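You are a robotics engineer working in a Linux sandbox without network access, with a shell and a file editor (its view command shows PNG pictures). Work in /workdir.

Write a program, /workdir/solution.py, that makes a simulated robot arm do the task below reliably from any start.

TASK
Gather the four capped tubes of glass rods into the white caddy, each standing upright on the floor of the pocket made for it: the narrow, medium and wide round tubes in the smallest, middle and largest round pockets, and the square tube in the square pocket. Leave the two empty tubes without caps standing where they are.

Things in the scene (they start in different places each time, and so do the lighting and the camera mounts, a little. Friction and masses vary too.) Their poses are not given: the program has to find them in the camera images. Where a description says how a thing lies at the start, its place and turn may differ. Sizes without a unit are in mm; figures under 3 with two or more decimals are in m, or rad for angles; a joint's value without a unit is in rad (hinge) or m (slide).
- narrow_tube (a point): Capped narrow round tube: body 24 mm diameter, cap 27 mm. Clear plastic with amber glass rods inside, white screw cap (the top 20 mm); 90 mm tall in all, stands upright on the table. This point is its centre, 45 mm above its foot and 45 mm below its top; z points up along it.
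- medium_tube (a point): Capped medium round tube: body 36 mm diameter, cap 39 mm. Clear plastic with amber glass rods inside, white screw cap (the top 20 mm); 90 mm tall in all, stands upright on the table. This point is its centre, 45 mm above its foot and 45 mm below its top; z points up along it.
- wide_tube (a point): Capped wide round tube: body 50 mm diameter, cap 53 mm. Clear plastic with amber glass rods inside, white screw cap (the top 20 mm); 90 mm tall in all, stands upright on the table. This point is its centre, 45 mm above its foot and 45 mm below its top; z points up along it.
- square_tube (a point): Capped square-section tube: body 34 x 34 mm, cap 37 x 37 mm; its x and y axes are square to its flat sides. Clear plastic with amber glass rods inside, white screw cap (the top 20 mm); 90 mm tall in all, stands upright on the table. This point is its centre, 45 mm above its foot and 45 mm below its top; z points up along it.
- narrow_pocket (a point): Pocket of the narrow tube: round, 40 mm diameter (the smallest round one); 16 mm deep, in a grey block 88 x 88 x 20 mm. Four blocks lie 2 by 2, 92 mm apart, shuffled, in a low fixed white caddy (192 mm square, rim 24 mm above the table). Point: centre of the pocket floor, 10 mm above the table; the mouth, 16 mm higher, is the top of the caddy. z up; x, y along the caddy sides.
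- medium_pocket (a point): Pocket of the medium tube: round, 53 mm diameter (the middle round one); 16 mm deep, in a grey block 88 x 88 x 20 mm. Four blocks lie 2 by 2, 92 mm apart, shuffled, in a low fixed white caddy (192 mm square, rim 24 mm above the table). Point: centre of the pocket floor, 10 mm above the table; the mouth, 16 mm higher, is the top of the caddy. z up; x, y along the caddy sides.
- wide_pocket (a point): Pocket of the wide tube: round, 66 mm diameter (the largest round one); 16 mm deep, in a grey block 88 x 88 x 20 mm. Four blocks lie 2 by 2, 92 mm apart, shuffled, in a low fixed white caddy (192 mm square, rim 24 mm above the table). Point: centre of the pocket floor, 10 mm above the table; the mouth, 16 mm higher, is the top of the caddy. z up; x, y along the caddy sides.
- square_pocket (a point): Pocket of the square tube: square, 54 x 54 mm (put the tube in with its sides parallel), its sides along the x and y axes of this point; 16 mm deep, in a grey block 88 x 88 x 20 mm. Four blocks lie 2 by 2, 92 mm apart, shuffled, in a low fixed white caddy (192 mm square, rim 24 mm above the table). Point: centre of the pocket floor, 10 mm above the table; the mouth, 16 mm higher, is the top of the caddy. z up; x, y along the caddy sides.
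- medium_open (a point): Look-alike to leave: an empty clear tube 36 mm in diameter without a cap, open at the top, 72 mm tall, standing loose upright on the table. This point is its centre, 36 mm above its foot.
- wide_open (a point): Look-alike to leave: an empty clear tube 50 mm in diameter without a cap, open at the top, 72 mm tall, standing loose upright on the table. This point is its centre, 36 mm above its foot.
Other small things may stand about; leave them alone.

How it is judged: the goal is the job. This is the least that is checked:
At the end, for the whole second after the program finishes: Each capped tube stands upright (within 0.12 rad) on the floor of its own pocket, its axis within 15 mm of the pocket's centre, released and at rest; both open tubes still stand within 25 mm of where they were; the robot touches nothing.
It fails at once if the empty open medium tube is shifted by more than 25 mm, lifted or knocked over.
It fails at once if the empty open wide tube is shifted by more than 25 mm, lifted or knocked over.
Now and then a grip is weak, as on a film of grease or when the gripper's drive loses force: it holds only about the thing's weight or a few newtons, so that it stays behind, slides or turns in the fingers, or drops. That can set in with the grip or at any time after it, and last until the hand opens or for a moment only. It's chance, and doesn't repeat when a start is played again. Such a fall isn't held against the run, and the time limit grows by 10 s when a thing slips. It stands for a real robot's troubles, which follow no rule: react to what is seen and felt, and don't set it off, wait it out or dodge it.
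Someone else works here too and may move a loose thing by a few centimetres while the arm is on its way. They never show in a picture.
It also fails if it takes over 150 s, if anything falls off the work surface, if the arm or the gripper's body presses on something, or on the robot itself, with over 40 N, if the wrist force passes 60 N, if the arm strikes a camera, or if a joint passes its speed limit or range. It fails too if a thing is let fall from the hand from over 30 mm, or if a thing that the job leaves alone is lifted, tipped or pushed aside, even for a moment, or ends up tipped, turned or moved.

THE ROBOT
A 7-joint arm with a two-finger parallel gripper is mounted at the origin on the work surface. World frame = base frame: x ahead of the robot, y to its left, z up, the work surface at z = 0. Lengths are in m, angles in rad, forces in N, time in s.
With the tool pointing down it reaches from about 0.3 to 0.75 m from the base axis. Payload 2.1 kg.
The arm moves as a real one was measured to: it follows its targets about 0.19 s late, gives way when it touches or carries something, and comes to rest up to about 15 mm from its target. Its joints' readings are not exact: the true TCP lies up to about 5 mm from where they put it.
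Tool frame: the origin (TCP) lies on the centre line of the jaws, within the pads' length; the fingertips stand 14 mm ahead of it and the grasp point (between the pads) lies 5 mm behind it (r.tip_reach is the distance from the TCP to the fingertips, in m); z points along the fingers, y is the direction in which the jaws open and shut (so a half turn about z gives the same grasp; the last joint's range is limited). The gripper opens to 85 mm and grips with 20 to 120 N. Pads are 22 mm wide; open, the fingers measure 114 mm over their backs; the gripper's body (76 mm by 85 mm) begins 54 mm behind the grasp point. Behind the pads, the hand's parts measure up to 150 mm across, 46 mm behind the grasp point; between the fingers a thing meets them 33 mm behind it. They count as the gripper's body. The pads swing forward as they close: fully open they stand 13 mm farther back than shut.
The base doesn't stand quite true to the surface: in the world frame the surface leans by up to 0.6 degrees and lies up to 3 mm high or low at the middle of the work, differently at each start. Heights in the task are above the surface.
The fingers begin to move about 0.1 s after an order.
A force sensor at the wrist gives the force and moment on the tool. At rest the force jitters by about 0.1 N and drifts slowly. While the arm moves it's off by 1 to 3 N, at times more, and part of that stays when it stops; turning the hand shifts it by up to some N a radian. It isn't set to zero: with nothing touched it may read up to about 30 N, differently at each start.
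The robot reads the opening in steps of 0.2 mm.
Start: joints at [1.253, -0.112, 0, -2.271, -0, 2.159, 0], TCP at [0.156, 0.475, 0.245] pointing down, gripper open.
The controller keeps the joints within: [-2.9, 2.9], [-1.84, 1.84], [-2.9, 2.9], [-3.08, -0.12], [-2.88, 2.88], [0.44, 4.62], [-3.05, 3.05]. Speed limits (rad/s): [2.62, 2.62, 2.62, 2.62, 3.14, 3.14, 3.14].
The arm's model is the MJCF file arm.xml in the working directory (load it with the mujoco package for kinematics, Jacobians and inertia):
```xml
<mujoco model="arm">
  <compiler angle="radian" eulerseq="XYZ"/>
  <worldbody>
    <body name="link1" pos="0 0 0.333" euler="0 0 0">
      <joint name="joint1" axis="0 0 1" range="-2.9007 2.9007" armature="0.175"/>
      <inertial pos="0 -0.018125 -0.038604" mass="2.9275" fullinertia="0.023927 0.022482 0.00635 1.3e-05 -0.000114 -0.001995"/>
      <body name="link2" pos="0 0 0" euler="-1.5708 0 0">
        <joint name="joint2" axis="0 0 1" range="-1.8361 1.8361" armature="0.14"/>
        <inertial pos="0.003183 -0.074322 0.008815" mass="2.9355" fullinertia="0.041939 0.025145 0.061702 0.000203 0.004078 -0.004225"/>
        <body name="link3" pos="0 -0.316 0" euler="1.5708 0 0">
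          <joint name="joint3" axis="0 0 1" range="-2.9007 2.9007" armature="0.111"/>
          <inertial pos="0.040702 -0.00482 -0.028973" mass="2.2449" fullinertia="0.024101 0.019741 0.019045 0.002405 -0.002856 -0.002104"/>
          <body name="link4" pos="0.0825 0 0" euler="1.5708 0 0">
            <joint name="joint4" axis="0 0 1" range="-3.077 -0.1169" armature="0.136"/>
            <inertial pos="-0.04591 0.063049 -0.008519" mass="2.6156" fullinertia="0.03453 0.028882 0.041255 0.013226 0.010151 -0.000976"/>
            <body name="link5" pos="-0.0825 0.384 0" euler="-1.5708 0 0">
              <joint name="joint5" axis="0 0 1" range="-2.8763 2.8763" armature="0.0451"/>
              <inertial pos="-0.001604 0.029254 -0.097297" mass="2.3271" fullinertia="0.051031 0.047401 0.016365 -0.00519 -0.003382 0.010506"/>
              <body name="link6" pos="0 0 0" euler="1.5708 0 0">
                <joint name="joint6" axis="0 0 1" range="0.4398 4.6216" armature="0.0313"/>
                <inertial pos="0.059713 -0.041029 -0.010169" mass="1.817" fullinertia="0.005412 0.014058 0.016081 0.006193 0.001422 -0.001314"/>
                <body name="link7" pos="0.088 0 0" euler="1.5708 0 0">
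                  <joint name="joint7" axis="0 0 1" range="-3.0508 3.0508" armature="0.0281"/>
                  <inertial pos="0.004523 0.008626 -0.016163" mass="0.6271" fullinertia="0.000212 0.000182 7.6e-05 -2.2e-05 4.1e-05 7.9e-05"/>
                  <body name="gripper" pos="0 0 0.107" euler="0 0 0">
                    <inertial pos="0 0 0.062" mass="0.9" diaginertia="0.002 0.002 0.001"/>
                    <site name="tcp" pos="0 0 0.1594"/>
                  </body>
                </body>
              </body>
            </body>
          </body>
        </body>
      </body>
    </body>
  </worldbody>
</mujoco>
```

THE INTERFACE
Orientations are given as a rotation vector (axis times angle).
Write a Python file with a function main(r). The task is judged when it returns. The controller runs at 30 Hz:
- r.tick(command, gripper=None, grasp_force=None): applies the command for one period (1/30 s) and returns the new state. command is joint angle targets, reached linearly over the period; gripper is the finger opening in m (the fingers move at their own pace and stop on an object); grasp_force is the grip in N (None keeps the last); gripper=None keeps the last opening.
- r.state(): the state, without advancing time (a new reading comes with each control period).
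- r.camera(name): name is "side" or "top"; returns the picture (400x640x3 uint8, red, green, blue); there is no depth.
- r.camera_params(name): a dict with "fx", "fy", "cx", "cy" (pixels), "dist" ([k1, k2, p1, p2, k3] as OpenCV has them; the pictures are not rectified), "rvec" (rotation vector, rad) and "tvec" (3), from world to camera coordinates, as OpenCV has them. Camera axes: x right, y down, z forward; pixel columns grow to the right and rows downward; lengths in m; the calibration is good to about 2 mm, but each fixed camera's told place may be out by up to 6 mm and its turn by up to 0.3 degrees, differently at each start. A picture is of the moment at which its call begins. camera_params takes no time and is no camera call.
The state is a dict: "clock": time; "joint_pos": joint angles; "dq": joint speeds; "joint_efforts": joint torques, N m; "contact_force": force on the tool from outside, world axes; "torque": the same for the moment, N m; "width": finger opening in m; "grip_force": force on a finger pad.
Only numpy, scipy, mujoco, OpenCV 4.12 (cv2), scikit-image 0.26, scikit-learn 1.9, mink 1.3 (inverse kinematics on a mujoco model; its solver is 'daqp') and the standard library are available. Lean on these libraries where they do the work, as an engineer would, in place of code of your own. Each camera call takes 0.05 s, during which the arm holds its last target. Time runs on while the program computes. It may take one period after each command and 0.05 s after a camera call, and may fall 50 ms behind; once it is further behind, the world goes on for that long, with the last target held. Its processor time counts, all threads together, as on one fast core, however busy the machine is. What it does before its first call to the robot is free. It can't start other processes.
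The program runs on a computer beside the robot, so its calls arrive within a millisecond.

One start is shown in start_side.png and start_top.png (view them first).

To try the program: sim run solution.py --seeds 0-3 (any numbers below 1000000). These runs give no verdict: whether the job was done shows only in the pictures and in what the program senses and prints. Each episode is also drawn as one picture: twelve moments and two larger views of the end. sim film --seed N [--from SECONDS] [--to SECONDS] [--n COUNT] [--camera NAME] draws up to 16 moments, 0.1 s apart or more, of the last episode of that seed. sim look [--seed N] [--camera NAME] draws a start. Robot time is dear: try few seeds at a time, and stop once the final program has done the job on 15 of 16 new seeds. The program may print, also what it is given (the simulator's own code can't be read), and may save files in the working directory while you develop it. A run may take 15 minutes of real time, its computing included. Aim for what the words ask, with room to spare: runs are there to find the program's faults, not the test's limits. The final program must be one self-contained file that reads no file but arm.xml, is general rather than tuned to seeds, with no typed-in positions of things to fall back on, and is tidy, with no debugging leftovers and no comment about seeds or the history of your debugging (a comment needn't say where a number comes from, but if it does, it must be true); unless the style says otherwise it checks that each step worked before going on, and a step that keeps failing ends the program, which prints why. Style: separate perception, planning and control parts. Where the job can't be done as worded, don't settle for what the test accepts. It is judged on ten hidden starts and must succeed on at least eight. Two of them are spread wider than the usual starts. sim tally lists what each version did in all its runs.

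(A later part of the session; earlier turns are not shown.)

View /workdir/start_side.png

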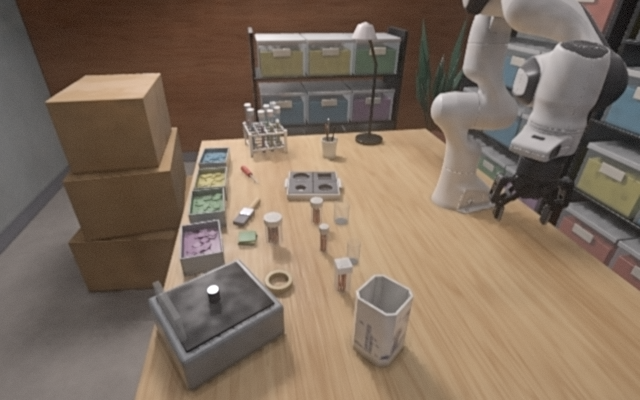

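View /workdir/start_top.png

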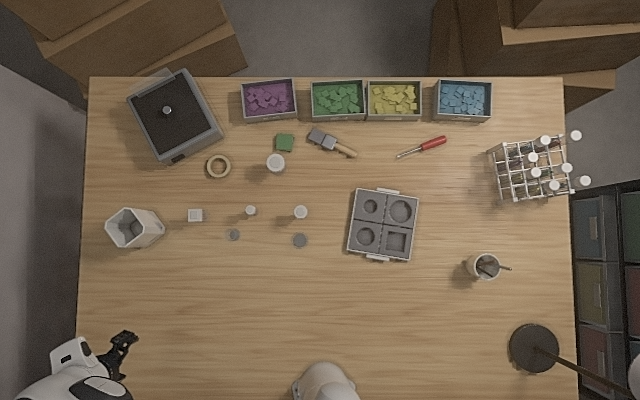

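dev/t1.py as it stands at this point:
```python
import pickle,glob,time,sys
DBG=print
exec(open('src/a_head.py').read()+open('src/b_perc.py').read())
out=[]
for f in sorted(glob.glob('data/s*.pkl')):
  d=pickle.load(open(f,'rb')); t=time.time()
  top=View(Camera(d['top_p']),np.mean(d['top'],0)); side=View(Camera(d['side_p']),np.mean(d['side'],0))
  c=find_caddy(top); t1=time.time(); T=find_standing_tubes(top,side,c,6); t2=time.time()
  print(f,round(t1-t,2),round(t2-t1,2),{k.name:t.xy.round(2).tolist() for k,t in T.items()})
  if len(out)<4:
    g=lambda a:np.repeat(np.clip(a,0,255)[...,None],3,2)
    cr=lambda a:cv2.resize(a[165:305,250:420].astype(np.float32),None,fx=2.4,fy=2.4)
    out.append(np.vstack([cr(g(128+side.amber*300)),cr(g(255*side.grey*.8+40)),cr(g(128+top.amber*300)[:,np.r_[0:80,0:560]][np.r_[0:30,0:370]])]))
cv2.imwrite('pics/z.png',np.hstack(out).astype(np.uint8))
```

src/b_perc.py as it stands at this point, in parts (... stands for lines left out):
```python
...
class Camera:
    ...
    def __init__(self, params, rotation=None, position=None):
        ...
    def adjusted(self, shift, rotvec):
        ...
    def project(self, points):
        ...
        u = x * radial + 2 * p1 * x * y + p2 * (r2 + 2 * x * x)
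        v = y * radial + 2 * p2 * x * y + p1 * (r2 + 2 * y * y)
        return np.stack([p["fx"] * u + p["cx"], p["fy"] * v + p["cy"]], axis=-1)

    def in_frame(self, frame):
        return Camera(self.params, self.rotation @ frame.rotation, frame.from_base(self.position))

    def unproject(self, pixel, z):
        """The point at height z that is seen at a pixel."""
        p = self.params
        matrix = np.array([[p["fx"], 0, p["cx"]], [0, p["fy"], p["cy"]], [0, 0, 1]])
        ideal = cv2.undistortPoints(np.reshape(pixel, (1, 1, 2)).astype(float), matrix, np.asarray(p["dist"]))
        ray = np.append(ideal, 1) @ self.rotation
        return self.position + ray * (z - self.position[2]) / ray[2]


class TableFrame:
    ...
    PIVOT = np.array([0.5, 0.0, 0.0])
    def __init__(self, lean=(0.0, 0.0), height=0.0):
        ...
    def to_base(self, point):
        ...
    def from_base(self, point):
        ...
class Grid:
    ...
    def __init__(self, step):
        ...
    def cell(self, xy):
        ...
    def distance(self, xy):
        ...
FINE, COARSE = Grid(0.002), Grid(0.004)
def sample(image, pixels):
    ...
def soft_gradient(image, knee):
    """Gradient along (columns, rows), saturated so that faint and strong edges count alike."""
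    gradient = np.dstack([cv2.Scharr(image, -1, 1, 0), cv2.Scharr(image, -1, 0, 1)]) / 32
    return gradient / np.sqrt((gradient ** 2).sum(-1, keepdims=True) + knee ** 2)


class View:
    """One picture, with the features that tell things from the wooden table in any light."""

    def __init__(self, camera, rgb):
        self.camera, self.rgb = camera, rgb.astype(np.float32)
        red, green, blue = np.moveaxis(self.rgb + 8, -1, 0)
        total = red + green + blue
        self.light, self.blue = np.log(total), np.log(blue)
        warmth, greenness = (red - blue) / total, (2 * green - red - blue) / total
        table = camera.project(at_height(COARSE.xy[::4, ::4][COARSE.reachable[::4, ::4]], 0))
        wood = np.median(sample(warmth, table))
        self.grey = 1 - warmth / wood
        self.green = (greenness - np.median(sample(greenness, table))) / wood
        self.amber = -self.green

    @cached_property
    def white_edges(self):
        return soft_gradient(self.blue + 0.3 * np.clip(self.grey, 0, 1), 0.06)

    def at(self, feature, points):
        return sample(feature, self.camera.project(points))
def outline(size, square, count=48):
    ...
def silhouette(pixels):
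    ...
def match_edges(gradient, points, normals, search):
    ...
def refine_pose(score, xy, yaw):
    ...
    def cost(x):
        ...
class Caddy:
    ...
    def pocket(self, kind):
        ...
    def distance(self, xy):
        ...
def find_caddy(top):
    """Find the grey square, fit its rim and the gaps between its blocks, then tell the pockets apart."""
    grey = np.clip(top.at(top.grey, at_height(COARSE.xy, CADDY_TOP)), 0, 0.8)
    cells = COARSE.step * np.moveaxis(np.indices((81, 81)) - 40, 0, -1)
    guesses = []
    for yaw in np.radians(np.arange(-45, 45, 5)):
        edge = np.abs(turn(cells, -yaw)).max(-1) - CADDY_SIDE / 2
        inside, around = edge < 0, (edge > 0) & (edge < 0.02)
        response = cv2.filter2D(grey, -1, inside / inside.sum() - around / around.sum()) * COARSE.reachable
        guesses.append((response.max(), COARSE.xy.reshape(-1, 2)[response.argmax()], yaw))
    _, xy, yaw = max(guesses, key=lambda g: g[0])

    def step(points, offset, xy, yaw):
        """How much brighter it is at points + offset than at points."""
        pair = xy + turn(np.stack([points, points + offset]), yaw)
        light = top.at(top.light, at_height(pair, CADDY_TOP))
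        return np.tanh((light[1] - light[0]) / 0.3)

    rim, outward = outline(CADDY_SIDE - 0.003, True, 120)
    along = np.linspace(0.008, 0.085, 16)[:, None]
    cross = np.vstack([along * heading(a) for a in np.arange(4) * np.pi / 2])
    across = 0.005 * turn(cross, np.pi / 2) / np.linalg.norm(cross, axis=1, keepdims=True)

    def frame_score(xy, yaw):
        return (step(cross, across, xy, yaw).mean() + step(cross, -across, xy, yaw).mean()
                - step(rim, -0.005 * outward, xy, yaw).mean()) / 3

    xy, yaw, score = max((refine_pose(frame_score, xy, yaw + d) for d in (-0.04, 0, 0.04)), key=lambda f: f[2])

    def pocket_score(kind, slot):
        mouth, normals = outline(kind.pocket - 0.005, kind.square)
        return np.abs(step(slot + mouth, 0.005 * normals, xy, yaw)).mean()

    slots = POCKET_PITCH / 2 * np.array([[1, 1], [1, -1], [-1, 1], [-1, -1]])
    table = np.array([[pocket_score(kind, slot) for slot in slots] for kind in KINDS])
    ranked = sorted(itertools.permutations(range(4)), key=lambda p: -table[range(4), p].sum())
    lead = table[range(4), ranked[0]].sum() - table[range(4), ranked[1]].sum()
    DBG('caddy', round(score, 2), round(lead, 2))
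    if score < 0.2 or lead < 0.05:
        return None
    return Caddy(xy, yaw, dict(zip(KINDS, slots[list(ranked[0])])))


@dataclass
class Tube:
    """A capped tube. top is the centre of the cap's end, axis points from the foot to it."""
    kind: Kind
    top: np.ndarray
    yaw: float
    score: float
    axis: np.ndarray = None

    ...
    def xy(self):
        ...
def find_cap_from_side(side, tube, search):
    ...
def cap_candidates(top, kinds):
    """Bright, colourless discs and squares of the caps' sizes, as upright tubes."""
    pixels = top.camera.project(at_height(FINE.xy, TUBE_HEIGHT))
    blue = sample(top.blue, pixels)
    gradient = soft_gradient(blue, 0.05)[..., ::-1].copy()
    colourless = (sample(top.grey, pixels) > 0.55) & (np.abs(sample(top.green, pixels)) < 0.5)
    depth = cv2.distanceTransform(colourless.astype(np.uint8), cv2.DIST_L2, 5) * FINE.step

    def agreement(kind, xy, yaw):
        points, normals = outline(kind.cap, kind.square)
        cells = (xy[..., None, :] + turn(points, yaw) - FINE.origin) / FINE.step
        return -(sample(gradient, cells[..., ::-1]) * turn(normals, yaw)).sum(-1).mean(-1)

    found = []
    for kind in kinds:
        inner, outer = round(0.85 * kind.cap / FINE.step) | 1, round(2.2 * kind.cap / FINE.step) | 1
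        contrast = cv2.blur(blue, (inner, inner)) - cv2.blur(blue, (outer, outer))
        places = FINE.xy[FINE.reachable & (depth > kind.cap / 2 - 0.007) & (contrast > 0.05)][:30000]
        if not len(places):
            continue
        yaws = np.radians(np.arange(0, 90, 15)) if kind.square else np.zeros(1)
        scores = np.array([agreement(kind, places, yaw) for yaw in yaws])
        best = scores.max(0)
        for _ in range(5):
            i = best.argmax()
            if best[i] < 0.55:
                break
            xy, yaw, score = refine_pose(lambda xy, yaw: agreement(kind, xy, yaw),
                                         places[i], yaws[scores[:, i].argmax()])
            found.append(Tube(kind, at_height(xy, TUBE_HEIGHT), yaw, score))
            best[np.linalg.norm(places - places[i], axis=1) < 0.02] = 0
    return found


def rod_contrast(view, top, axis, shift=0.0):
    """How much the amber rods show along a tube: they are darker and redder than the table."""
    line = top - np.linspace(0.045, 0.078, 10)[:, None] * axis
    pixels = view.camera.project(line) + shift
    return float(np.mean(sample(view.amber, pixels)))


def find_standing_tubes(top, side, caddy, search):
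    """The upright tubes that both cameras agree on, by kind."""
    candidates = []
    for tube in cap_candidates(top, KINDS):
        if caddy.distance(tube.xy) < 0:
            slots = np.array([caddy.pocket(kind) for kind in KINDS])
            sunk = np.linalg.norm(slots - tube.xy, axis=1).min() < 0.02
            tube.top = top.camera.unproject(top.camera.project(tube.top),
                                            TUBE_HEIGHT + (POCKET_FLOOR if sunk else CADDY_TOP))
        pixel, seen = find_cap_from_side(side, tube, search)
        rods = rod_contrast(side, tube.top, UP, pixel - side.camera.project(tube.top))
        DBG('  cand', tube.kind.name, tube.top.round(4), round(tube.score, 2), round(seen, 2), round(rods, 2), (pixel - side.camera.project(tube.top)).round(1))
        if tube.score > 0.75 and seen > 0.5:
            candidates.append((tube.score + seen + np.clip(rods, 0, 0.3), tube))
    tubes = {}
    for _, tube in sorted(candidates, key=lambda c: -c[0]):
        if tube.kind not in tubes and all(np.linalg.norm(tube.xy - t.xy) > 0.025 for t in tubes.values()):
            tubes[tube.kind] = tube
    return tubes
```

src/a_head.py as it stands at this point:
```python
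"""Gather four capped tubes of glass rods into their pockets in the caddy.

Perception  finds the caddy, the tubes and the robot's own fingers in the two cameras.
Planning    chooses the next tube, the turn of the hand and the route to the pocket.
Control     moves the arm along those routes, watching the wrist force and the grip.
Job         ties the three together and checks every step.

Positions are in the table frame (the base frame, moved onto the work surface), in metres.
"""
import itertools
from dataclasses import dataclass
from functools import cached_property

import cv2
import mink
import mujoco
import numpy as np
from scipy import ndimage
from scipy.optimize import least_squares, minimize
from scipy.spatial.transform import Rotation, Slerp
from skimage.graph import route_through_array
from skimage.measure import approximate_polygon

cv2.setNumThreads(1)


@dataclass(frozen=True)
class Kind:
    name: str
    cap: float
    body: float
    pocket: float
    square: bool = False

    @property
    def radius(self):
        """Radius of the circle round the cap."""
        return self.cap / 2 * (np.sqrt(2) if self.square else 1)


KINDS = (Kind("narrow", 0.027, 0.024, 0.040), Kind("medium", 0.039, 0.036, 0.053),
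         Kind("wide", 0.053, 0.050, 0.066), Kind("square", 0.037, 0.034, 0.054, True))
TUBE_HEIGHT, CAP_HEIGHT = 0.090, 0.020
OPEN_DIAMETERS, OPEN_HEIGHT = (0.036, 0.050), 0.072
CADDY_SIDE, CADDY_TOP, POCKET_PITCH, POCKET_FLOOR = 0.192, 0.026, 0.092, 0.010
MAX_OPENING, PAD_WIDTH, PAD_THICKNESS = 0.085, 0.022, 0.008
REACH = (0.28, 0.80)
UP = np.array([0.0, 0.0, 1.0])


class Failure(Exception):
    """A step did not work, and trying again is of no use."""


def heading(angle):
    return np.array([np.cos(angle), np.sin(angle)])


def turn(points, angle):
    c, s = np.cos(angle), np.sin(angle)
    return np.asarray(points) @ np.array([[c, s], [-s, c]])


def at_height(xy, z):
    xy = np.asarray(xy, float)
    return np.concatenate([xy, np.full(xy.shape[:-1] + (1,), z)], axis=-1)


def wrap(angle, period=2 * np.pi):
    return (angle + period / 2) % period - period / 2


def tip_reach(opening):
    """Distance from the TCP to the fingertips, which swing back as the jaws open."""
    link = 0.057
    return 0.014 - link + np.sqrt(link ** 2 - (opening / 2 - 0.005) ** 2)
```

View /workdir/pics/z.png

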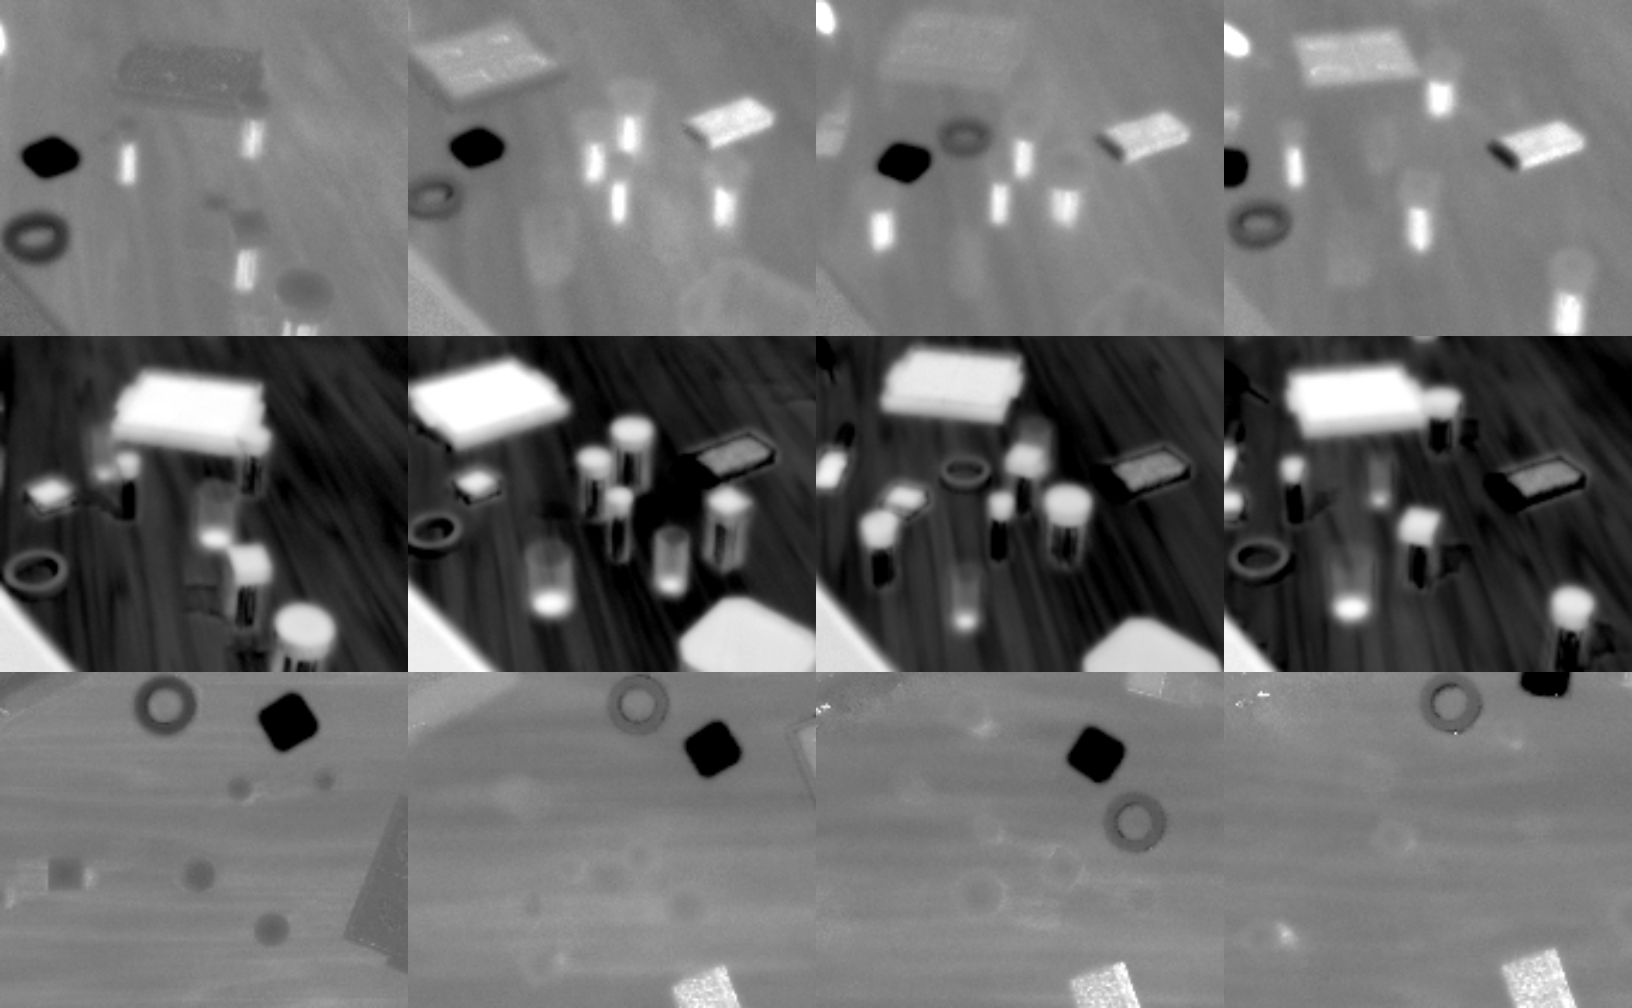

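```bash
cd /workdir; python - <<'E'
s=open('src/b_perc.py').read()
a=s.index('        table = camera.project(at_height(COARSE.xy[::4'); b=s.index('    @cached_property')
s=s[:a]+'''        table = camera.project(at_height(COARSE.xy[::3, ::3][COARSE.reachable[::3, ::3]], 0))
        wood = np.median(sample(warmth, table))
        self.grey = 1 - warmth / wood
        amber = (np.median(sample(greenness, table)) - greenness) / wood
        tint = np.median(sample(amber, table)[sample(self.grey, table) > 0.7])
        self.amber = amber - tint * np.clip(self.grey, 0, 1)
        self.white = self.blue + 0.3 * np.clip(self.grey, 0, 1)

'''+s[b:]
s=s.replace("soft_gradient(self.blue + 0.3 * np.clip(self.grey, 0, 1), 0.06)","soft_gradient(self.white, 0.06)")
s=s.replace("blue = sample(top.blue, pixels)\n    gradient = soft_gradient(blue,","white = sample(top.white, pixels)\n    gradient = soft_gradient(white,").replace("cv2.blur(blue,","cv2.blur(white,").replace("top.green, pixels","top.amber, pixels")
a=s.index('def rod_contrast')
s=s[:a]+'''def find_standing_tubes(top, side, caddy, search):
    """The upright tubes that both cameras agree on, by kind."""
    pockets = np.array([caddy.pocket(kind) for kind in KINDS])
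    candidates = []
    for tube in cap_candidates(top, KINDS):
        if caddy.distance(tube.xy) < 0:
            rim, normals = outline(tube.kind.cap, tube.kind.square)
            ring = [at_height(tube.xy + turn(rim + d * normals, tube.yaw), TUBE_HEIGHT) for d in (-0.004, 0.012)]
            if np.subtract(*np.median(top.at(top.light, np.array(ring)), axis=1)) < 0.2:
                continue
            sunk = np.linalg.norm(pockets - tube.xy, axis=1).min() < 0.02
            tube.top = top.camera.unproject(top.camera.project(tube.top),
                                            TUBE_HEIGHT + (POCKET_FLOOR if sunk else CADDY_TOP))
        tube.side_pixel, seen = find_cap_from_side(side, tube, search)
        shift = tube.side_pixel - side.camera.project(tube.top)
        rods = sample(side.amber, side.camera.project(tube.top - np.linspace(0.045, 0.07, 8)[:, None] * UP) + shift)
        if tube.score > 0.7 and seen > 0.5: DBG('  cand', tube.kind.name, tube.top.round(4), round(tube.score, 2), round(seen, 2), round(rods.mean(), 2), shift.round(1))
        merit = 2 * tube.score + seen + np.clip(rods.mean(), 0, 0.25)
        if merit > 2.55:
            candidates.append((merit, tube))
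    tubes = {}
    for _, tube in sorted(candidates, key=lambda c: -c[0]):
        if tube.kind not in tubes and all(np.linalg.norm(tube.xy - t.xy) > 0.025 for t in tubes.values()):
            tubes[tube.kind] = tube
    return tubes


def find_clutter(top, caddy, tubes):
    """Where things other than the caddy and the capped tubes are: masks (any, possibly tall) on COARSE.

    The open tubes show only as colourless patches, so every such patch counts as tall.
    """
    pixels = top.camera.project(at_height(COARSE.xy, 0))
    grey, amber = sample(top.grey, pixels), sample(top.amber, pixels)
    known = caddy.distance(top.camera.slide(at_height(COARSE.xy, 0), CADDY_TOP / 2)) < 0.012
    for tube in tubes:
        for depth in np.linspace(0, TUBE_HEIGHT, 6):
            centre = top.camera.slide(tube.top - depth * tube.axis, 0)
            known |= COARSE.distance(centre) < 1.1 * tube.kind.radius + 0.004
    anything = ((grey > 0.3) | (np.abs(amber) > 0.17)) & ~known
    anything = remove_small_objects(anything, max_size=6)
    tall = remove_small_objects(anything & (grey > 0.3) & (np.abs(amber) < 0.3), max_size=12)
    return ndimage.binary_fill_holes(anything), ndimage.binary_dilation(tall)


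def find_fingertips(view, position, rotation):
    """Pixel at which the TCP of the shut hand is seen, and the match's quality."""
    tip, back = tip_reach(0), tip_reach(0) - 0.028
    corners = np.array(list(itertools.product((-PAD_WIDTH / 2, PAD_WIDTH / 2),
                                              (-PAD_THICKNESS, PAD_THICKNESS), (back, tip))))
    points, normals = silhouette(view.camera.project(position + corners @ rotation.T))
    tcp, ahead = view.camera.project([position, position + 0.01 * rotation[:, 2]])
    forward = normals @ (ahead - tcp) / np.linalg.norm(ahead - tcp)
    free = forward > -0.3
    weights = np.where(forward > 0.5, 2.0, 1.0)[free, None]
    gradient = soft_gradient(np.exp(view.light) / 3, 15)
    shift, score = match_edges(gradient, points[free], normals[free] * weights / weights.mean(), 7)
    return tcp + shift, score


def calibrate(cameras, fingertips, caps):
    """Fit both cameras and the table to the arm's own frame.

    fingertips holds (camera name, TCP from the joints, pixel); caps holds (top pixel, side pixel).
    Returns the cameras in the table frame, and that frame.
    """
    spread = np.array(2 * ([0.004] * 3 + [0.003] * 3) + [0.005, 0.005, 0.003])

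    def model(x):
        x = x * spread
        frame = TableFrame(x[12:14], x[14])
        return {name: cameras[name].adjusted(x[i:i + 3], x[i + 3:i + 6]).in_frame(frame)
                for name, i in (("top", 0), ("side", 6))}, frame

    def residuals(x):
        fitted, frame = model(x)
        errors = [fitted[name].project(frame.from_base(tcp)) - pixel for name, tcp, pixel in fingertips]
        errors += [fitted["side"].project(fitted["top"].unproject(top, TUBE_HEIGHT)) - side for top, side in caps]
        return np.concatenate([x, np.ravel(errors) / 0.4])

    fit = least_squares(residuals, np.zeros(len(spread)), loss="soft_l1", f_scale=2, xtol=1e-3)
    DBG('calib', (fit.x * spread * 1e3).round(1), (fit.fun[15:] * .4).round(1))
    return model(fit.x)


'''
s=s.replace('''    def unproject(self''','''    def slide(self, points, z):
        """The xy at height z on the lines of sight through points."""
        rays = points - self.position
        return (self.position + rays * (z - self.position[2]) / rays[..., 2:])[..., :2]

    def unproject(self''')
s=s.replace("    axis: np.ndarray = None\n","    axis: np.ndarray = field(default_factory=UP.copy)\n    side_pixel: np.ndarray = None\n")
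open('src/b_perc.py','w').write(s)
h=open('src/a_head.py').read().replace('import dataclass\n','import dataclass, field\n').replace('from skimage.measure import approximate_polygon\n','from skimage.morphology import remove_small_objects\n');open('src/a_head.py','w').write(h)
E
cat > src/c_plan.py <<'E'
# ------------------------------------------------------------------ planning

GRIP_DEPTH = 0.020      # from the top of the cap down to the TCP
HOVER = 0.070           # from the grip up to where the side camera sees the cap under the fingers
LOW_CARRY, HIGH_CARRY = 0.045, 0.120    # heights of the foot of a carried tube


def hand_rotation(yaw, tilt=0.0):
    """Hand pointing down, its jaws across the direction yaw, its fingers swung that way by tilt."""
    return Rotation.from_euler("ZYX", [yaw, -tilt, np.pi]).as_matrix()


def azimuth(xy):
    return np.arctan2(xy[1], xy[0])


def distance_to(mask):
    return cv2.distanceTransform((~mask).astype(np.uint8), cv2.DIST_L2, 5) * COARSE.step - COARSE.step / 2


@dataclass
class Scene:
    caddy: Caddy
    tubes: dict
    clutter: np.ndarray
    tall_clutter: np.ndarray

    def clearance(self, kind, tall_only):
        """Map of the distance to the nearest thing other than the caddy and the tube of this kind."""
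        free = distance_to(self.tall_clutter if tall_only else self.clutter | self.tall_clutter)
        for tube in self.tubes.values():
            if tube.kind != kind:
                for depth in (0, 0.5, 1):
                    centre = tube.top - depth * TUBE_HEIGHT * tube.axis
                    free = np.minimum(free, COARSE.distance(centre) - tube.kind.radius)
        return free

    def is_placed(self, kind):
        tube = self.tubes.get(kind)
        return (tube is not None and tube.axis[2] > 0.99
                and np.linalg.norm(tube.xy - self.caddy.pocket(kind)) < 0.013)


@dataclass
class Grasp:
    tube: Tube
    yaw: float
    opening: float
    room: float


def finger_footprint(xy, yaw, opening):
    """Points on the table under the two open fingers."""
    local = [(x, side * (opening / 2 + y)) for x in (-0.013, 0, 0.013) for y in (0, 0.009, 0.018) for side in (-1, 1)]
    return xy + turn(local, yaw)


def plan_grasp(scene, tube):
    """The turn and opening of the hand that keep the fingers farthest from the neighbours."""
    free = scene.clearance(tube.kind, tall_only=True)
    middle = azimuth(tube.xy + scene.caddy.xy)
    yaws = tube.yaw + np.array([0, np.pi / 2]) if tube.kind.square else np.radians(np.arange(0, 180, 10))
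    options = []
    for yaw, gap in itertools.product(middle + wrap(yaws - middle, np.pi), (0.014, 0.011, 0.008)):
        opening = min(tube.kind.cap + 2 * gap, MAX_OPENING)
        room = free[COARSE.cell(finger_footprint(tube.xy, yaw, opening))].min()
        in_view = abs(np.sin(yaw))
        merit = min(room, gap) + 0.3 * min(room, 0.02) + 0.002 * in_view
        options.append((merit, Grasp(tube, yaw, opening, room)))
    return max(options, key=lambda option: option[0])[1]


def plan_route(scene, kind, start, goal):
    """Route for a held tube as (xy points, height of its foot).

    It is carried low and between the other things where there is room, so that it has not far to
    fall and nothing to fall on; otherwise over them.
    """
    room = scene.clearance(kind, tall_only=False) - kind.radius
    cost = 1 + 40 * np.exp(-np.clip(room, -0.01, None) / 0.012) + 1000 * ~COARSE.reachable
    cells, _ = route_through_array(cost, COARSE.cell(start), COARSE.cell(goal))
    points = np.vstack([start, COARSE.xy[tuple(np.transpose(cells))][1:-1], goal])
    pad = 12
    padded = np.pad(points, ((pad, pad), (0, 0)), mode="reflect", reflect_type="odd")
    points = ndimage.gaussian_filter1d(padded, 3, axis=0)[pad:-pad]
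    tightest = (scene.clearance(kind, tall_only=True)[COARSE.cell(points)] - kind.radius).min()
    return points, LOW_CARRY if tightest > 0.010 else HIGH_CARRY


def choose_tube(scene, kinds, failures):
    """The next grasp: one with room for the fingers and a low route, far pockets first."""
    def merit(grasp):
        kind = grasp.tube.kind
        pocket = scene.caddy.pocket(kind)
        _, height = plan_route(scene, kind, grasp.tube.xy, pocket)
        centre = np.mean([scene.tubes[k].xy for k in kinds], axis=0)
        return (100 * min(grasp.room, 0.01) + 0.5 * (height == LOW_CARRY)
                + np.linalg.norm(pocket - centre) - 0.3 * failures[kind])

    return max((plan_grasp(scene, scene.tubes[kind]) for kind in kinds), key=merit)


def plain_spot(views, near, z):
    """A place close to near where a hand at height z has a plain, light background in every view."""
    offsets = np.array(list(itertools.product(np.linspace(-0.06, 0.06, 7), repeat=2)))
    centre = near * np.clip(np.linalg.norm(near), 0.52, 0.6) / np.linalg.norm(near)
    spots = at_height(centre + offsets, z)
    cost = 0.3 * np.linalg.norm(offsets, axis=1)
    for view in views:
        busy = np.linalg.norm(soft_gradient(view.light, 0.15), axis=-1) - 0.2 * view.light
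        cost = cost + view.at(cv2.blur(busy, (21, 21)), spots)
    return spots[cost.argmin()]


E
cat > src/d_ctrl.py <<'E'
# ------------------------------------------------------------------- control

RATE = 30


def ease(u):
    return u ** 3 * (10 - 15 * u + 6 * u * u)


class Kinematics:
    ELBOW_UP = np.array([0.0, 0.0, 0.0, -2.2, 0.0, 2.2, 0.0])

    def __init__(self):
        self.model = mujoco.MjModel.from_xml_path("arm.xml")
        self.config = mink.Configuration(self.model)
        self.reach = mink.FrameTask("tcp", "site", position_cost=1.0, orientation_cost=0.5, lm_damping=0.01)
        self.posture = mink.PostureTask(self.model, cost=[1e-3, 1e-3, 2e-2, 1e-3, 2e-3, 1e-3, 1e-3])
        self.posture.set_target(self.ELBOW_UP)
        self.limits = [mink.ConfigurationLimit(self.model, min_distance_from_limits=0.08)]

    def forward(self, q):
        self.config.update(q)
        data = self.config.data
        return data.site_xpos[0].copy(), data.site_xmat[0].reshape(3, 3).copy()

    def inverse(self, position, rotation, seed, iterations):
        self.config.update(seed)
        self.reach.set_target(mink.SE3.from_rotation_and_translation(mink.SO3.from_matrix(rotation), position))
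        for _ in range(iterations):
            step = mink.solve_ik(self.config, [self.reach, self.posture], 1.0, "daqp", 1e-6, limits=self.limits)
            self.config.integrate_inplace(step * min(1.0, 0.3 / (np.abs(step).max() + 1e-9)), 1.0)
        return self.config.q.copy()

    def solve(self, position, rotation):
        """Joint angles for a pose, with the elbow up; None if it is out of reach."""
        seed = self.ELBOW_UP.copy()
        seed[0] = azimuth(position)
        seed[6] = np.clip(wrap(seed[0] - azimuth(rotation[:, 1]) - np.pi / 2), -2.8, 2.8)
        q = self.inverse(position, rotation, seed, 25)
        reached, turned = self.forward(q)
        return q if np.linalg.norm(reached - position) < 0.002 and np.abs(turned - rotation).max() < 0.02 else None


class Arm:
    """Moves the hand in the table frame, making up for the joints' friction and sag."""
    FRICTION = np.array([0.009, 0.007, 0.010, 0.011, 0.020, 0.024, 0.018])    # as a lag of the joint, rad
    JOINT_SPEED = np.array([1.4, 1.4, 1.4, 1.4, 1.8, 1.8, 2.0])

    def __init__(self, robot):
        self.robot, self.kinematics, self.frame = robot, Kinematics(), TableFrame()
        self.state = robot.state()
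        self.target = self.state["joint_pos"].copy()
        self.expected = self.target.copy()
        self.recent = deque([self.target] * 3, maxlen=3)
        self.forces = deque([self.state["contact_force"]], maxlen=3)
        self.direction, self.trim = np.zeros(7), np.zeros(7)
        self.opening, self.grip = MAX_OPENING, 40.0

    @property
    def force(self):
        return np.mean(self.forces, axis=0)

    @property
    def width(self):
        return self.state["width"]

    def pose(self, q=None):
        """Position and rotation of the TCP, by default as measured."""
        position, rotation = self.kinematics.forward(self.state["joint_pos"] if q is None else q)
        return self.frame.from_base(position), self.frame.rotation.T @ rotation

    def solve(self, position, rotation):
        return self.kinematics.solve(self.frame.to_base(position), self.frame.rotation @ rotation)

    def tick(self, target, correct=True):
        step = target - self.target
        self.target = target
        self.recent.append(target)
        self.expected += 0.225 * (self.recent[0] - self.expected)
        self.direction += step / 0.002
        if correct:
            error = self.expected - self.state["joint_pos"]
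            slow = 1 / (1 + (np.abs(target - self.expected).max() / 0.025) ** 2)
            stuck = (np.abs(self.state["dq"]) < 0.004) & (np.abs(error) > 0.0008)
            self.direction += 0.1 * slow * stuck * np.sign(error)
            self.trim = np.clip(self.trim + 0.07 * slow * error, -0.03, 0.03)
        self.direction = np.clip(self.direction, -1, 1)
        command = target + self.FRICTION * self.direction + self.trim
        self.state = self.robot.tick(command, gripper=self.opening, grasp_force=self.grip)
        self.forces.append(self.state["contact_force"])

    def wait(self, seconds, correct=True):
        for _ in range(round(seconds * RATE)):
            self.tick(self.target, correct)

    def settle(self, tolerance=0.001, timeout=1.5):
        goal, rotation = self.pose(self.target)
        for _ in range(round(timeout * RATE)):
            position, turned = self.pose()
            if (np.linalg.norm(position - goal) < tolerance and np.abs(turned - rotation).max() < 12 * tolerance
                    and np.abs(self.state["dq"]).max() < 25 * tolerance):
                break
            self.tick(self.target)

    def swing_to(self, position, rotation):
        """Move through free space, along a straight line in joint space."""
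        start, goal = self.target, self.solve(position, rotation)
        if goal is None:
            raise Failure(f"the place {np.round(position, 3)} is out of reach")
        steps = round(RATE * max(0.8, 1.875 * (np.abs(goal - start) / self.JOINT_SPEED).max()))
        for i in range(1, steps + 1):
            self.tick(start + ease(i / steps) * (goal - start))

    def follow(self, points, speed, rotation=None, stop=None):
        """Move the TCP through points at a mean speed. Returns False if stop() ended the move."""
        start, first = self.pose(self.target)
        points = np.vstack([start, points])
        along = np.append(0, np.cumsum(np.linalg.norm(np.diff(points, axis=0), axis=1)))
        ends = Rotation.from_matrix([first, first if rotation is None else rotation])
        turning = Slerp([0, 1], ends)
        steps = round(RATE * max(0.4, along[-1] / speed, (ends[0].inv() * ends[1]).magnitude() / 0.8))
        for i in range(1, steps + 1):
            u = ease(i / steps)
            self._step_to(np.array([np.interp(u * along[-1], along, c) for c in points.T]), turning(u).as_matrix())
            if stop is not None and stop():
                self.halt()
                return False
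        return True

    def shift(self, offset, speed=0.12, stop=None):
        return self.follow(self.pose(self.target)[0] + offset, speed, stop=stop)

    def _step_to(self, position, rotation, correct=True):
        q = self.kinematics.inverse(self.frame.to_base(position), self.frame.rotation @ rotation, self.target, 2)
        self.tick(self.target + np.clip(q - self.target, -self.JOINT_SPEED / RATE, self.JOINT_SPEED / RATE), correct)

    def halt(self):
        """Stay where the arm is now instead of catching up with its target."""
        self.target = self.state["joint_pos"].copy()
        self.expected = self.target.copy()
        self.recent.extend([self.target] * 3)
        self.direction[:] = 0
        self.wait(0.1, correct=False)

    def guard(self, limit):
        """A stop condition: the wrist force has changed by more than limit."""
        rest = self.force
        return lambda: np.linalg.norm(self.force - rest) > limit

    def lower_until_contact(self, lowest, speed=0.03, limit=4.0):
        """Lower the hand until something bears it. Returns the TCP's height there, or None."""
        position, rotation = self.pose(self.target)
        rest = self.force[2]
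        while position[2] > lowest:
            position = position - UP * speed / RATE
            self._step_to(position, rotation)
            if self.force[2] - rest > limit:
                self.halt()
                return self.pose()[0][2]
        self.halt()
        return None

    def set_jaws(self, opening):
        """Open or shut the jaws and wait until they have stopped."""
        self.opening = opening
        widths = deque(maxlen=4)
        for i in range(2 * RATE):
            self.tick(self.target, correct=False)
            widths.append(self.width)
            if i > 7 and np.ptp(widths) < 0.0003:
                break


E
cat > src/e_job.py <<'E'
# ----------------------------------------------------------------------- job

class Job:
    LOOK_POSE = (np.array([0.27, 0.0, 0.30]), hand_rotation(0))

    def __init__(self, robot):
        self.robot, self.arm = robot, Arm(robot)
        self.cameras = {name: Camera(robot.camera_params(name)) for name in ("top", "side")}
        self.caddy = None
        self.failures = Counter()

    def view(self, name, frames=2):
        return View(self.cameras[name], np.mean([self.robot.camera(name) for _ in range(frames)], axis=0))

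    def survey(self):
        top, side = self.view("top", 3), self.view("side", 3)
        caddy = find_caddy(top)
        tubes = find_standing_tubes(top, side, caddy, search=7).values()
        caps = [(top.camera.project(tube.top), tube.side_pixel) for tube in tubes]
        fingertips = []
        self.arm.opening = 0.001
        self.arm.shift(0.05 * UP)
        for near in (np.mean([tube.xy for tube in tubes], axis=0), caddy.xy):
            spot = plain_spot((top, side), near, 0.19)
            self.arm.swing_to(spot, hand_rotation(azimuth(spot), 0.8))
            self.arm.settle(0.004)
            for name in self.cameras:
                view = self.view(name, 1)
                pixel, score = find_fingertips(view, *self.arm.pose())
                DBG('tip', name, round(score, 2), (pixel - view.camera.project(self.arm.pose()[0])).round(1))
                if score > 0.5:
                    fingertips.append((name, self.arm.pose()[0], pixel))
        self.cameras, self.arm.frame = calibrate(self.cameras, fingertips, caps)
        self.caddy = find_caddy(View(self.cameras["top"], top.rgb))

    def look(self):
        self.arm.swing_to(*self.LOOK_POSE)
        self.arm.wait(0.15)
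        top, side = self.view("top"), self.view("side")
        tubes = find_standing_tubes(top, side, self.caddy, search=2.5)
        DBG('look', {k.name: ((t.xy - self.caddy.pocket(k)) * 1e3).round(1) for k, t in tubes.items()})
        return Scene(self.caddy, tubes, *find_clutter(top, self.caddy, tubes.values()))

    def move_tube(self, scene, grasp):
        arm, tube, kind = self.arm, grasp.tube, grasp.tube.kind
        grip = tube.top - GRIP_DEPTH * UP
        arm.opening = grasp.opening
        arm.swing_to(grip + HOVER * UP, hand_rotation(grasp.yaw))
        arm.settle(0.003)
        pixel, score = find_cap_from_side(self.view("side", 1), tube, 3)
        DBG('hover', kind.name, round(grasp.yaw, 2), round(grasp.room, 3), round(score, 2), (pixel - tube.side_pixel).round(1))
        if score < 0.55 or np.linalg.norm(pixel - tube.side_pixel) > 1.2:
            return "moved"
        if not arm.follow(grip, 0.07, stop=arm.guard(8)):
            arm.shift(HOVER * UP)
            return "blocked"
        arm.settle()
        DBG('at grip', ((arm.pose()[0] - grip) * 1e3).round(1), arm.force.round(1))
        SNAP('pre')
        arm.set_jaws(0)
        DBG('gripped', arm.width, arm.state['grip_force'], arm.force.round(1))
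        pocket = self.caddy.pocket(kind)
        route, height = plan_route(scene, kind, tube.xy, pocket)
        yaw = grasp.yaw + (wrap(self.caddy.yaw - grasp.yaw, np.pi / 2) if kind.square else 0)
        hang = TUBE_HEIGHT - GRIP_DEPTH
        arm.shift(height * UP, 0.07)
        arm.wait(.2)
        DBG('lifted', height, arm.width, arm.state['grip_force'], arm.force.round(1)); SNAP('lift')
        arm.follow(at_height(route, height + hang), 0.13, hand_rotation(yaw))
        arm.follow(at_height(pocket, LOW_CARRY + hang), 0.08)
        arm.settle()
        DBG('above', ((arm.pose()[0][:2] - pocket) * 1e3).round(1), arm.width, arm.state['grip_force'], arm.force.round(1)); SNAP('above')
        z = arm.lower_until_contact(hang + POCKET_FLOOR - 0.015)
        DBG('contact', z and round((z - hang - POCKET_FLOOR) * 1e3, 1), ((arm.pose()[0][:2] - pocket) * 1e3).round(1), arm.width, arm.force.round(1)); SNAP('down')
        arm.set_jaws(kind.cap + 0.02)
        arm.shift(0.07 * UP)

    def run(self):
        self.survey()
        for _ in range(7):
            scene = self.look()
            todo = [kind for kind in scene.tubes if not scene.is_placed(kind)]
            if not todo:
                break
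            DBG(self.move_tube(scene, choose_tube(scene, todo, self.failures)))


def main(r):
    try:
        Job(r).run()
    except Failure as failure:
        print("Stopped:", failure)
E
sed -i 's/^import itertools/import itertools\nfrom collections import Counter, deque/' src/a_head.py
cat > dev/wrap.py <<'E'


import pickle as _pk, traceback as _tb
np.set_printoptions(suppress=True, linewidth=200, legacy='1.25')
_main = main
class _Rec:
    def __init__(s, r): s.r=r; s.log=[]; s.shots=[]; s.txt=[]; s.tag=None
    def __getattr__(s, n): return getattr(s.r, n)
    def tick(s, c, **k):
        st=s.r.tick(c, **k); s.log.append(dict(st, cmd=c.copy(), **k)); return st
    def camera(s, n):
        st=s.r.state(); im=s.r.camera(n); s.shots.append((st['clock'], n, im, st, s.tag)); return im
def DBG(*a):
    _R.txt.append('%6.2f '%_R.r.state()['clock']+' '.join(map(str,a)))
def SNAP(tag):
    _R.tag=tag; _R.camera('side'); _R.tag=None
_J=[]
_init=Job.__init__
def _i2(s,r): _J.append(s); _init(s,r)
Job.__init__=_i2
def main(r):
    global _R
    _R=_Rec(r)
    try: _main(_R)
    except Exception: print(_tb.format_exc())
    n='%06d'%(int(abs(r.camera_params('top')['tvec'][0])*1e8)%1000000)
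    j=_J[0]
    _pk.dump(dict(log=_R.log,shots=_R.shots,txt=_R.txt,P={c:r.camera_params(c) for c in('top','side')},cams={k:(c.rotation,c.position) for k,c in j.cameras.items()},frame=(j.arm.frame.rotation,j.arm.frame.origin),
       caddy=j.caddy and (j.caddy.xy,j.caddy.yaw,{k.name:v for k,v in j.caddy.slots.items()})),open('data/r%s.pkl'%n,'wb')); print('ID',n)
E
cat > dev/go.sh <<'E'
#!/bin/bash
# usage: go.sh seeds [extra patch file]
cd /workdir; cat src/[a-e]_*.py dev/wrap.py $2 > dev/run.py
sim run dev/run.py --seeds $1 | tee dev/last.log | grep -v 'ID \|printed:'
python - <<'P'
import re,os,pickle
for blk in re.split(r'\n(?=seed \d+:)',open('dev/last.log').read()):
    m=re.search(r'seed (\d+):.*ID (\d+)',blk,re.S)
    if m:
        s,n=m.groups(); os.rename(f'data/r{n}.pkl',f'data/run{s}.pkl')
        open(f'data/run{s}.txt','w').write('\n'.join(pickle.load(open(f'data/run{s}.pkl','rb'))['txt'])+'\n')
P
E
chmod +x dev/go.sh; sed -i 's/^DBG=print/DBG=lambda *a:0/; s/if len(out)<4:/if 0:/; /imwrite/d' dev/t1.py; python dev/t1.py; time dev/go.sh 0-1; cat data/run0.txt
```

```text
data/s00.pkl 0.34 0.26 {'wide': [0.46, 0.44], 'square': [0.49, 0.34], 'medium': [0.42, 0.1], 'narrow': [0.59, 0.14]}
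data/s01.pkl 0.3 0.25 {'medium': [0.51, 0.16], 'wide': [0.45, 0.11], 'narrow': [0.5, 0.25], 'square': [0.38, 0.28]}
data/s02.pkl 0.29 0.24 {'medium': [0.68, 0.25], 'wide': [0.46, 0.23], 'narrow': [0.54, 0.22], 'square': [0.5, 0.13]}
data/s03.pkl 0.3 0.25 {'narrow': [0.64, 0.11], 'medium': [0.39, 0.4], 'wide': [0.42, -0.04], 'square': [0.51, 0.25]}
data/s04.pkl 0.31 0.28 {'medium': [0.57, 0.35], 'narrow': [0.36, 0.3], 'wide': [0.66, 0.01], 'square': [0.62, 0.23]}
data/s05.pkl 0.3 0.23 {'narrow': [0.53, 0.26], 'medium': [0.45, 0.25], 'wide': [0.63, 0.1], 'square': [0.54, 0.16]}
data/s06.pkl 0.29 0.23 {'medium': [0.44, 0.11], 'square': [0.5, 0.05], 'wide': [0.65, 0.22], 'narrow': [0.47, 0.36]}
data/s07.pkl 0.31 0.25 {'wide': [0.67, 0.24], 'medium': [0.51, 0.25], 'narrow': [0.48, 0.09], 'square': [0.53, 0.35]}
data/s08.pkl 0.29 0.26 {'square': [0.5, 0.15], 'wide': [0.58, 0.08], 'medium': [0.63, 0.26], 'narrow': [0.42, 0.26]}
data/s09.pkl 0.29 0.25 {'medium': [0.59, 0.31], 'narrow': [0.52, 0.13], 'wide': [0.66, 0.2], 'square': [0.45, 0.25]}
data/s10.pkl 0.29 0.23 {'wide': [0.57, 0.33], 'square': [0.47, 0.13], 'narrow': [0.42, 0.29]}
data/s11.pkl 0.3 0.25 {'narrow': [0.47, 0.12], 'medium': [0.5, 0.07], 'wide': [0.45, 0.2], 'square': [0.46, 0.37]}
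data/s12.pkl 0.29 0.28 {'medium': [0.47, 0.01], 'narrow': [0.54, 0.15], 'wide': [0.53, 0.3], 'square': [0.51, 0.39]}
data/s13.pkl 0.3 0.23 {'medium': [0.41, 0.29], 'narrow': [0.45, 0.18], 'wide': [0.58, 0.25], 'square': [0.44, 0.07]}
data/s14.pkl 0.29 0.26 {'medium': [0.49, 0.25], 'wide': [0.63, 0.34], 'square': [0.44, 0.15], 'narrow': [0.46, 0.08]}
data/s15.pkl 0.29 0.23 {'narrow': [0.53, 0.08], 'wide': [0.42, 0.02], 'square': [0.4, 0.3], 'medium': [0.58, 0.39]}
seed 0: ran (71.06 s, 1.43 s of it while the program computed)
  peaks (forces smoothed over 0.04 s; joint_speed as a share of its limit): {'wrist_N': 7.79, 'joint_speed': 0.62}
seed 1: ran (2.34 s, 0.34 s of it while the program computed)
  peaks (forces smoothed over 0.04 s; joint_speed as a share of its limit): {'wrist_N': 1.52, 'joint_speed': 0.16}
    Stopped: the place [0.417 0.187 0.19 ] is out of reach
seed 0 drawn, picture: /workdir/pics/film_31_0.png
seed 1 drawn, picture: /workdir/pics/film_31_1.png
2 run
  0.49 caddy 0.95 0.57
  0.67   cand narrow [0.5895 0.1366 0.09  ] 0.99 0.9 0.39 [1.7 0.1]
  0.67   cand narrow [ 0.3556 -0.4685  0.09  ] 0.72 0.75 -0.06 [1.6 6.6]
  0.67   cand medium [0.4242 0.0999 0.09  ] 1.01 0.9 0.3 [ 0.8 -0.3]
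  0.67   cand medium [0.4919 0.3399 0.09  ] 0.83 0.84 0.3 [ 2.1 -1.2]
  0.67   cand wide [0.4645 0.4413 0.09  ] 1.0 0.96 0.27 [ 2.3 -2.4]
  0.67   cand square [0.4903 0.3407 0.09  ] 1.02 0.91 0.3 [ 1.6 -1.5]
  0.67   cand square [0.4258 0.0986 0.09  ] 0.82 0.8 0.34 [ 1.9 -0.1]
  3.18 tip top 0.78 [ 1.6 -1.3]
  3.23 tip side 0.71 [2.5 2.2]
  4.58 tip top 0.48 [-2.1 -0.1]
  4.63 tip side 0.8 [1.4 1.6]
  4.70 calib [-0.5  2.2  0.7 -0.5  1.  -1.9  3.4 -1.   3.   1.8 -0.5 -0.6 10.2  2.2  6.5] [-0.4  1.3 -1.  -0.3 -0.2  0.  -0.1  0.2  0.4  0.1  0.7  0.1 -0.  -0.3]
  4.89 caddy 0.95 0.59
  7.06   cand narrow [0.59   0.1404 0.09  ] 1.0 0.91 0.4 [0.5 0.1]
  7.06   cand narrow [ 0.3558 -0.4662  0.09  ] 0.71 0.75 -0.05 [-0.4 -1.7]
  7.06   cand medium [0.4239 0.1022 0.09  ] 1.02 0.87 0.32 [-0.6 -0.2]
  7.06   cand medium [0.4904 0.3409 0.09  ] 0.83 0.83 0.3 [-0.1  0.3]
  7.06   cand wide [0.4636 0.441  0.09  ] 1.01 0.96 0.29 [ 0.  -0.1]
  7.06   cand square [0.4907 0.3416 0.09  ] 1.0 0.9 0.3 [ 0.1 -0.1]
  7.06   cand square [0.4231 0.1013 0.09  ] 0.86 0.78 0.32 [-0.8  0. ]
  7.06 look {'wide': array([-64.1, 521.8]), 'medium': array([ 16.3, 233.3]), 'narrow': array([147.5, 186.3]), 'square': array([ -2. , 507.5])}
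 10.06 hover square 1.61 0.063 0.89 [0.  0.1]
 12.56 at grip [ 1.  -0.6  0.3] [  3.3   8.4 -13. ]
 13.04 gripped 0.036445 39.82803225517273 [  3.7   7.5 -13.4]
 13.88 lifted 0.045 0.036445 39.8651397228241 [  2.6   7.6 -12.4]
 20.86 above [-2.1 -0.2] 0.036445 39.80537831783295 [  4.4   7.7 -13.6]
 22.14 contact 5.2 [-0.  -0.3] 0.036445 [  3.8   8.1 -10.5]
 23.12 None
 24.93   cand narrow [0.5899 0.1404 0.09  ] 1.0 0.91 0.39 [0.5 0.1]
 24.93   cand narrow [ 0.3561 -0.4661  0.09  ] 0.7 0.75 -0.05 [-0.3 -1.8]
 24.93   cand medium [0.4239 0.1023 0.09  ] 1.02 0.87 0.31 [-0.7 -0.2]
 24.93   cand wide [0.4635 0.4391 0.09  ] 1.01 0.96 0.29 [0.2 0.5]
 24.93   cand square [ 0.4916 -0.1611  0.1   ] 1.02 0.86 0.33 [0.2 0.3]
 24.93   cand square [0.4258 0.1022 0.09  ] 0.82 0.77 0.35 [ 0.3 -0.1]
 24.93 look {'wide': array([-64.2, 519.9]), 'medium': array([ 16.3, 233.3]), 'narrow': array([147.4, 186.3]), 'square': array([-1.1,  4.8])}
 27.43 hover medium -1.57 0.056 0.88 [0.3 0.1]
 28.97 at grip [ 0.9  0.2 -0.3] [  4.2   3.9 -12.5]
 29.45 gripped 0.03774 40.08328378200531 [  4.1   3.7 -13.5]
 30.28 lifted 0.045 0.03774 40.10611116886139 [  4.    3.9 -13. ]
 33.53 above [-0.5  0.3] 0.03774 40.105615854263306 [  3.6   4.2 -13.4]
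 35.02 contact 1.1 [ 1.3 -0.2] 0.03774 [ 2.9  4.  -9.3]
 36.07 None
 37.78   cand narrow [0.5898 0.1405 0.09  ] 1.0 0.9 0.4 [0.4 0.1]
 37.78   cand narrow [ 0.3557 -0.4665  0.09  ] 0.7 0.75 -0.06 [-0.4 -1.7]
 37.78   cand medium [ 0.4099 -0.1323  0.1   ] 1.02 0.92 0.28 [-0.1  0.1]
 37.78   cand wide [0.4635 0.4388 0.09  ] 1.01 0.96 0.28 [0.2 0.6]
 37.78   cand square [ 0.4916 -0.1612  0.1   ] 1.02 0.85 0.34 [0.2 0.3]
 37.78   cand square [ 0.411  -0.1323  0.1   ] 0.81 0.84 0.28 [0.6 0.1]
 37.78 look {'wide': array([-64.1, 519.6]), 'medium': array([ 2.3, -1.3]), 'square': array([-1.1,  4.7]), 'narrow': array([147.3, 186.4])}
 40.54 hover wide 1.57 0.156 0.96 [0.1 0. ]
 43.04 at grip [2.9 1.6 1.8] [  3.4   8.  -12.8]
 43.52 gripped 0.0518 41.872857213020325 [  3.4   8.1 -13.8]
 44.36 lifted 0.045 0.0518 42.07463979721069 [  2.8   8.1 -13.8]
 51.08 above [ 1.5 -1.3] 0.0518 42.026156187057495 [  3.3   7.8 -14.2]
 52.06 contact 19.2 [2.4 3. ] 0.0518 [ 1.6  7.8 -9. ]
 53.11 None
 55.04   cand narrow [0.59   0.1404 0.09  ] 1.0 0.91 0.41 [0.5 0.1]
 55.04   cand narrow [ 0.492  -0.1125  0.116 ] 0.78 0.71 0.01 [-1.  -1.8]
 55.04   cand narrow [ 0.3559 -0.4665  0.09  ] 0.71 0.75 -0.07 [-0.3 -1.7]
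 55.04   cand medium [ 0.4118 -0.1319  0.1   ] 1.03 0.92 0.29 [0.3 0. ]
 55.04   cand square [ 0.4871 -0.1706  0.1   ] 1.02 0.84 0.0 [0.1 0.5]
 55.04   cand square [ 0.4107 -0.1318  0.1   ] 0.84 0.82 0.3 [ 0.3 -0.1]
 55.04 look {'medium': array([ 4.2, -0.8]), 'narrow': array([147.5, 186.3]), 'square': array([-5.6, -4.7])}
 57.55 hover narrow 1.57 0.043 0.89 [-0.1  0. ]
 60.05 at grip [ 1.5 -1.   1.5] [  3.8   7.8 -13.2]
 60.53 gripped 0.025715 39.2523980140686 [  3.4   8.  -13.6]
 61.37 lifted 0.045 0.025715 39.27457094192505 [  3.5   8.3 -12.4]
 65.25 above [-0.2  2.8] 0.025715 39.27741229534149 [  3.2   7.9 -13.5]
 66.60 contact 4.3 [-1.7 -0.7] 0.025715 [ 2.2  7.8 -9.3]
 67.65 None
 69.62   cand narrow [ 0.44   -0.0424  0.1   ] 1.06 0.88 0.28 [0.3 0. ]
 69.62   cand narrow [ 0.4921 -0.1124  0.116 ] 0.79 0.71 0.02 [-1.6 -1.8]
 69.62   cand medium [ 0.41   -0.1322  0.1   ] 1.02 0.92 0.03 [-0.1  0.1]
 69.62   cand square [ 0.4871 -0.1705  0.1   ] 1.02 0.84 0.01 [0.1 0.4]
 69.62   cand square [ 0.4108 -0.1319  0.1   ] 0.84 0.82 0.03 [0.2 0. ]
 69.62 look {'narrow': array([-2.5,  3.5]), 'medium': array([ 2.4, -1.2]), 'square': array([-5.6, -4.6])}

real	3m34.936s
user	0m0.655s
sys	0m0.140s
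```

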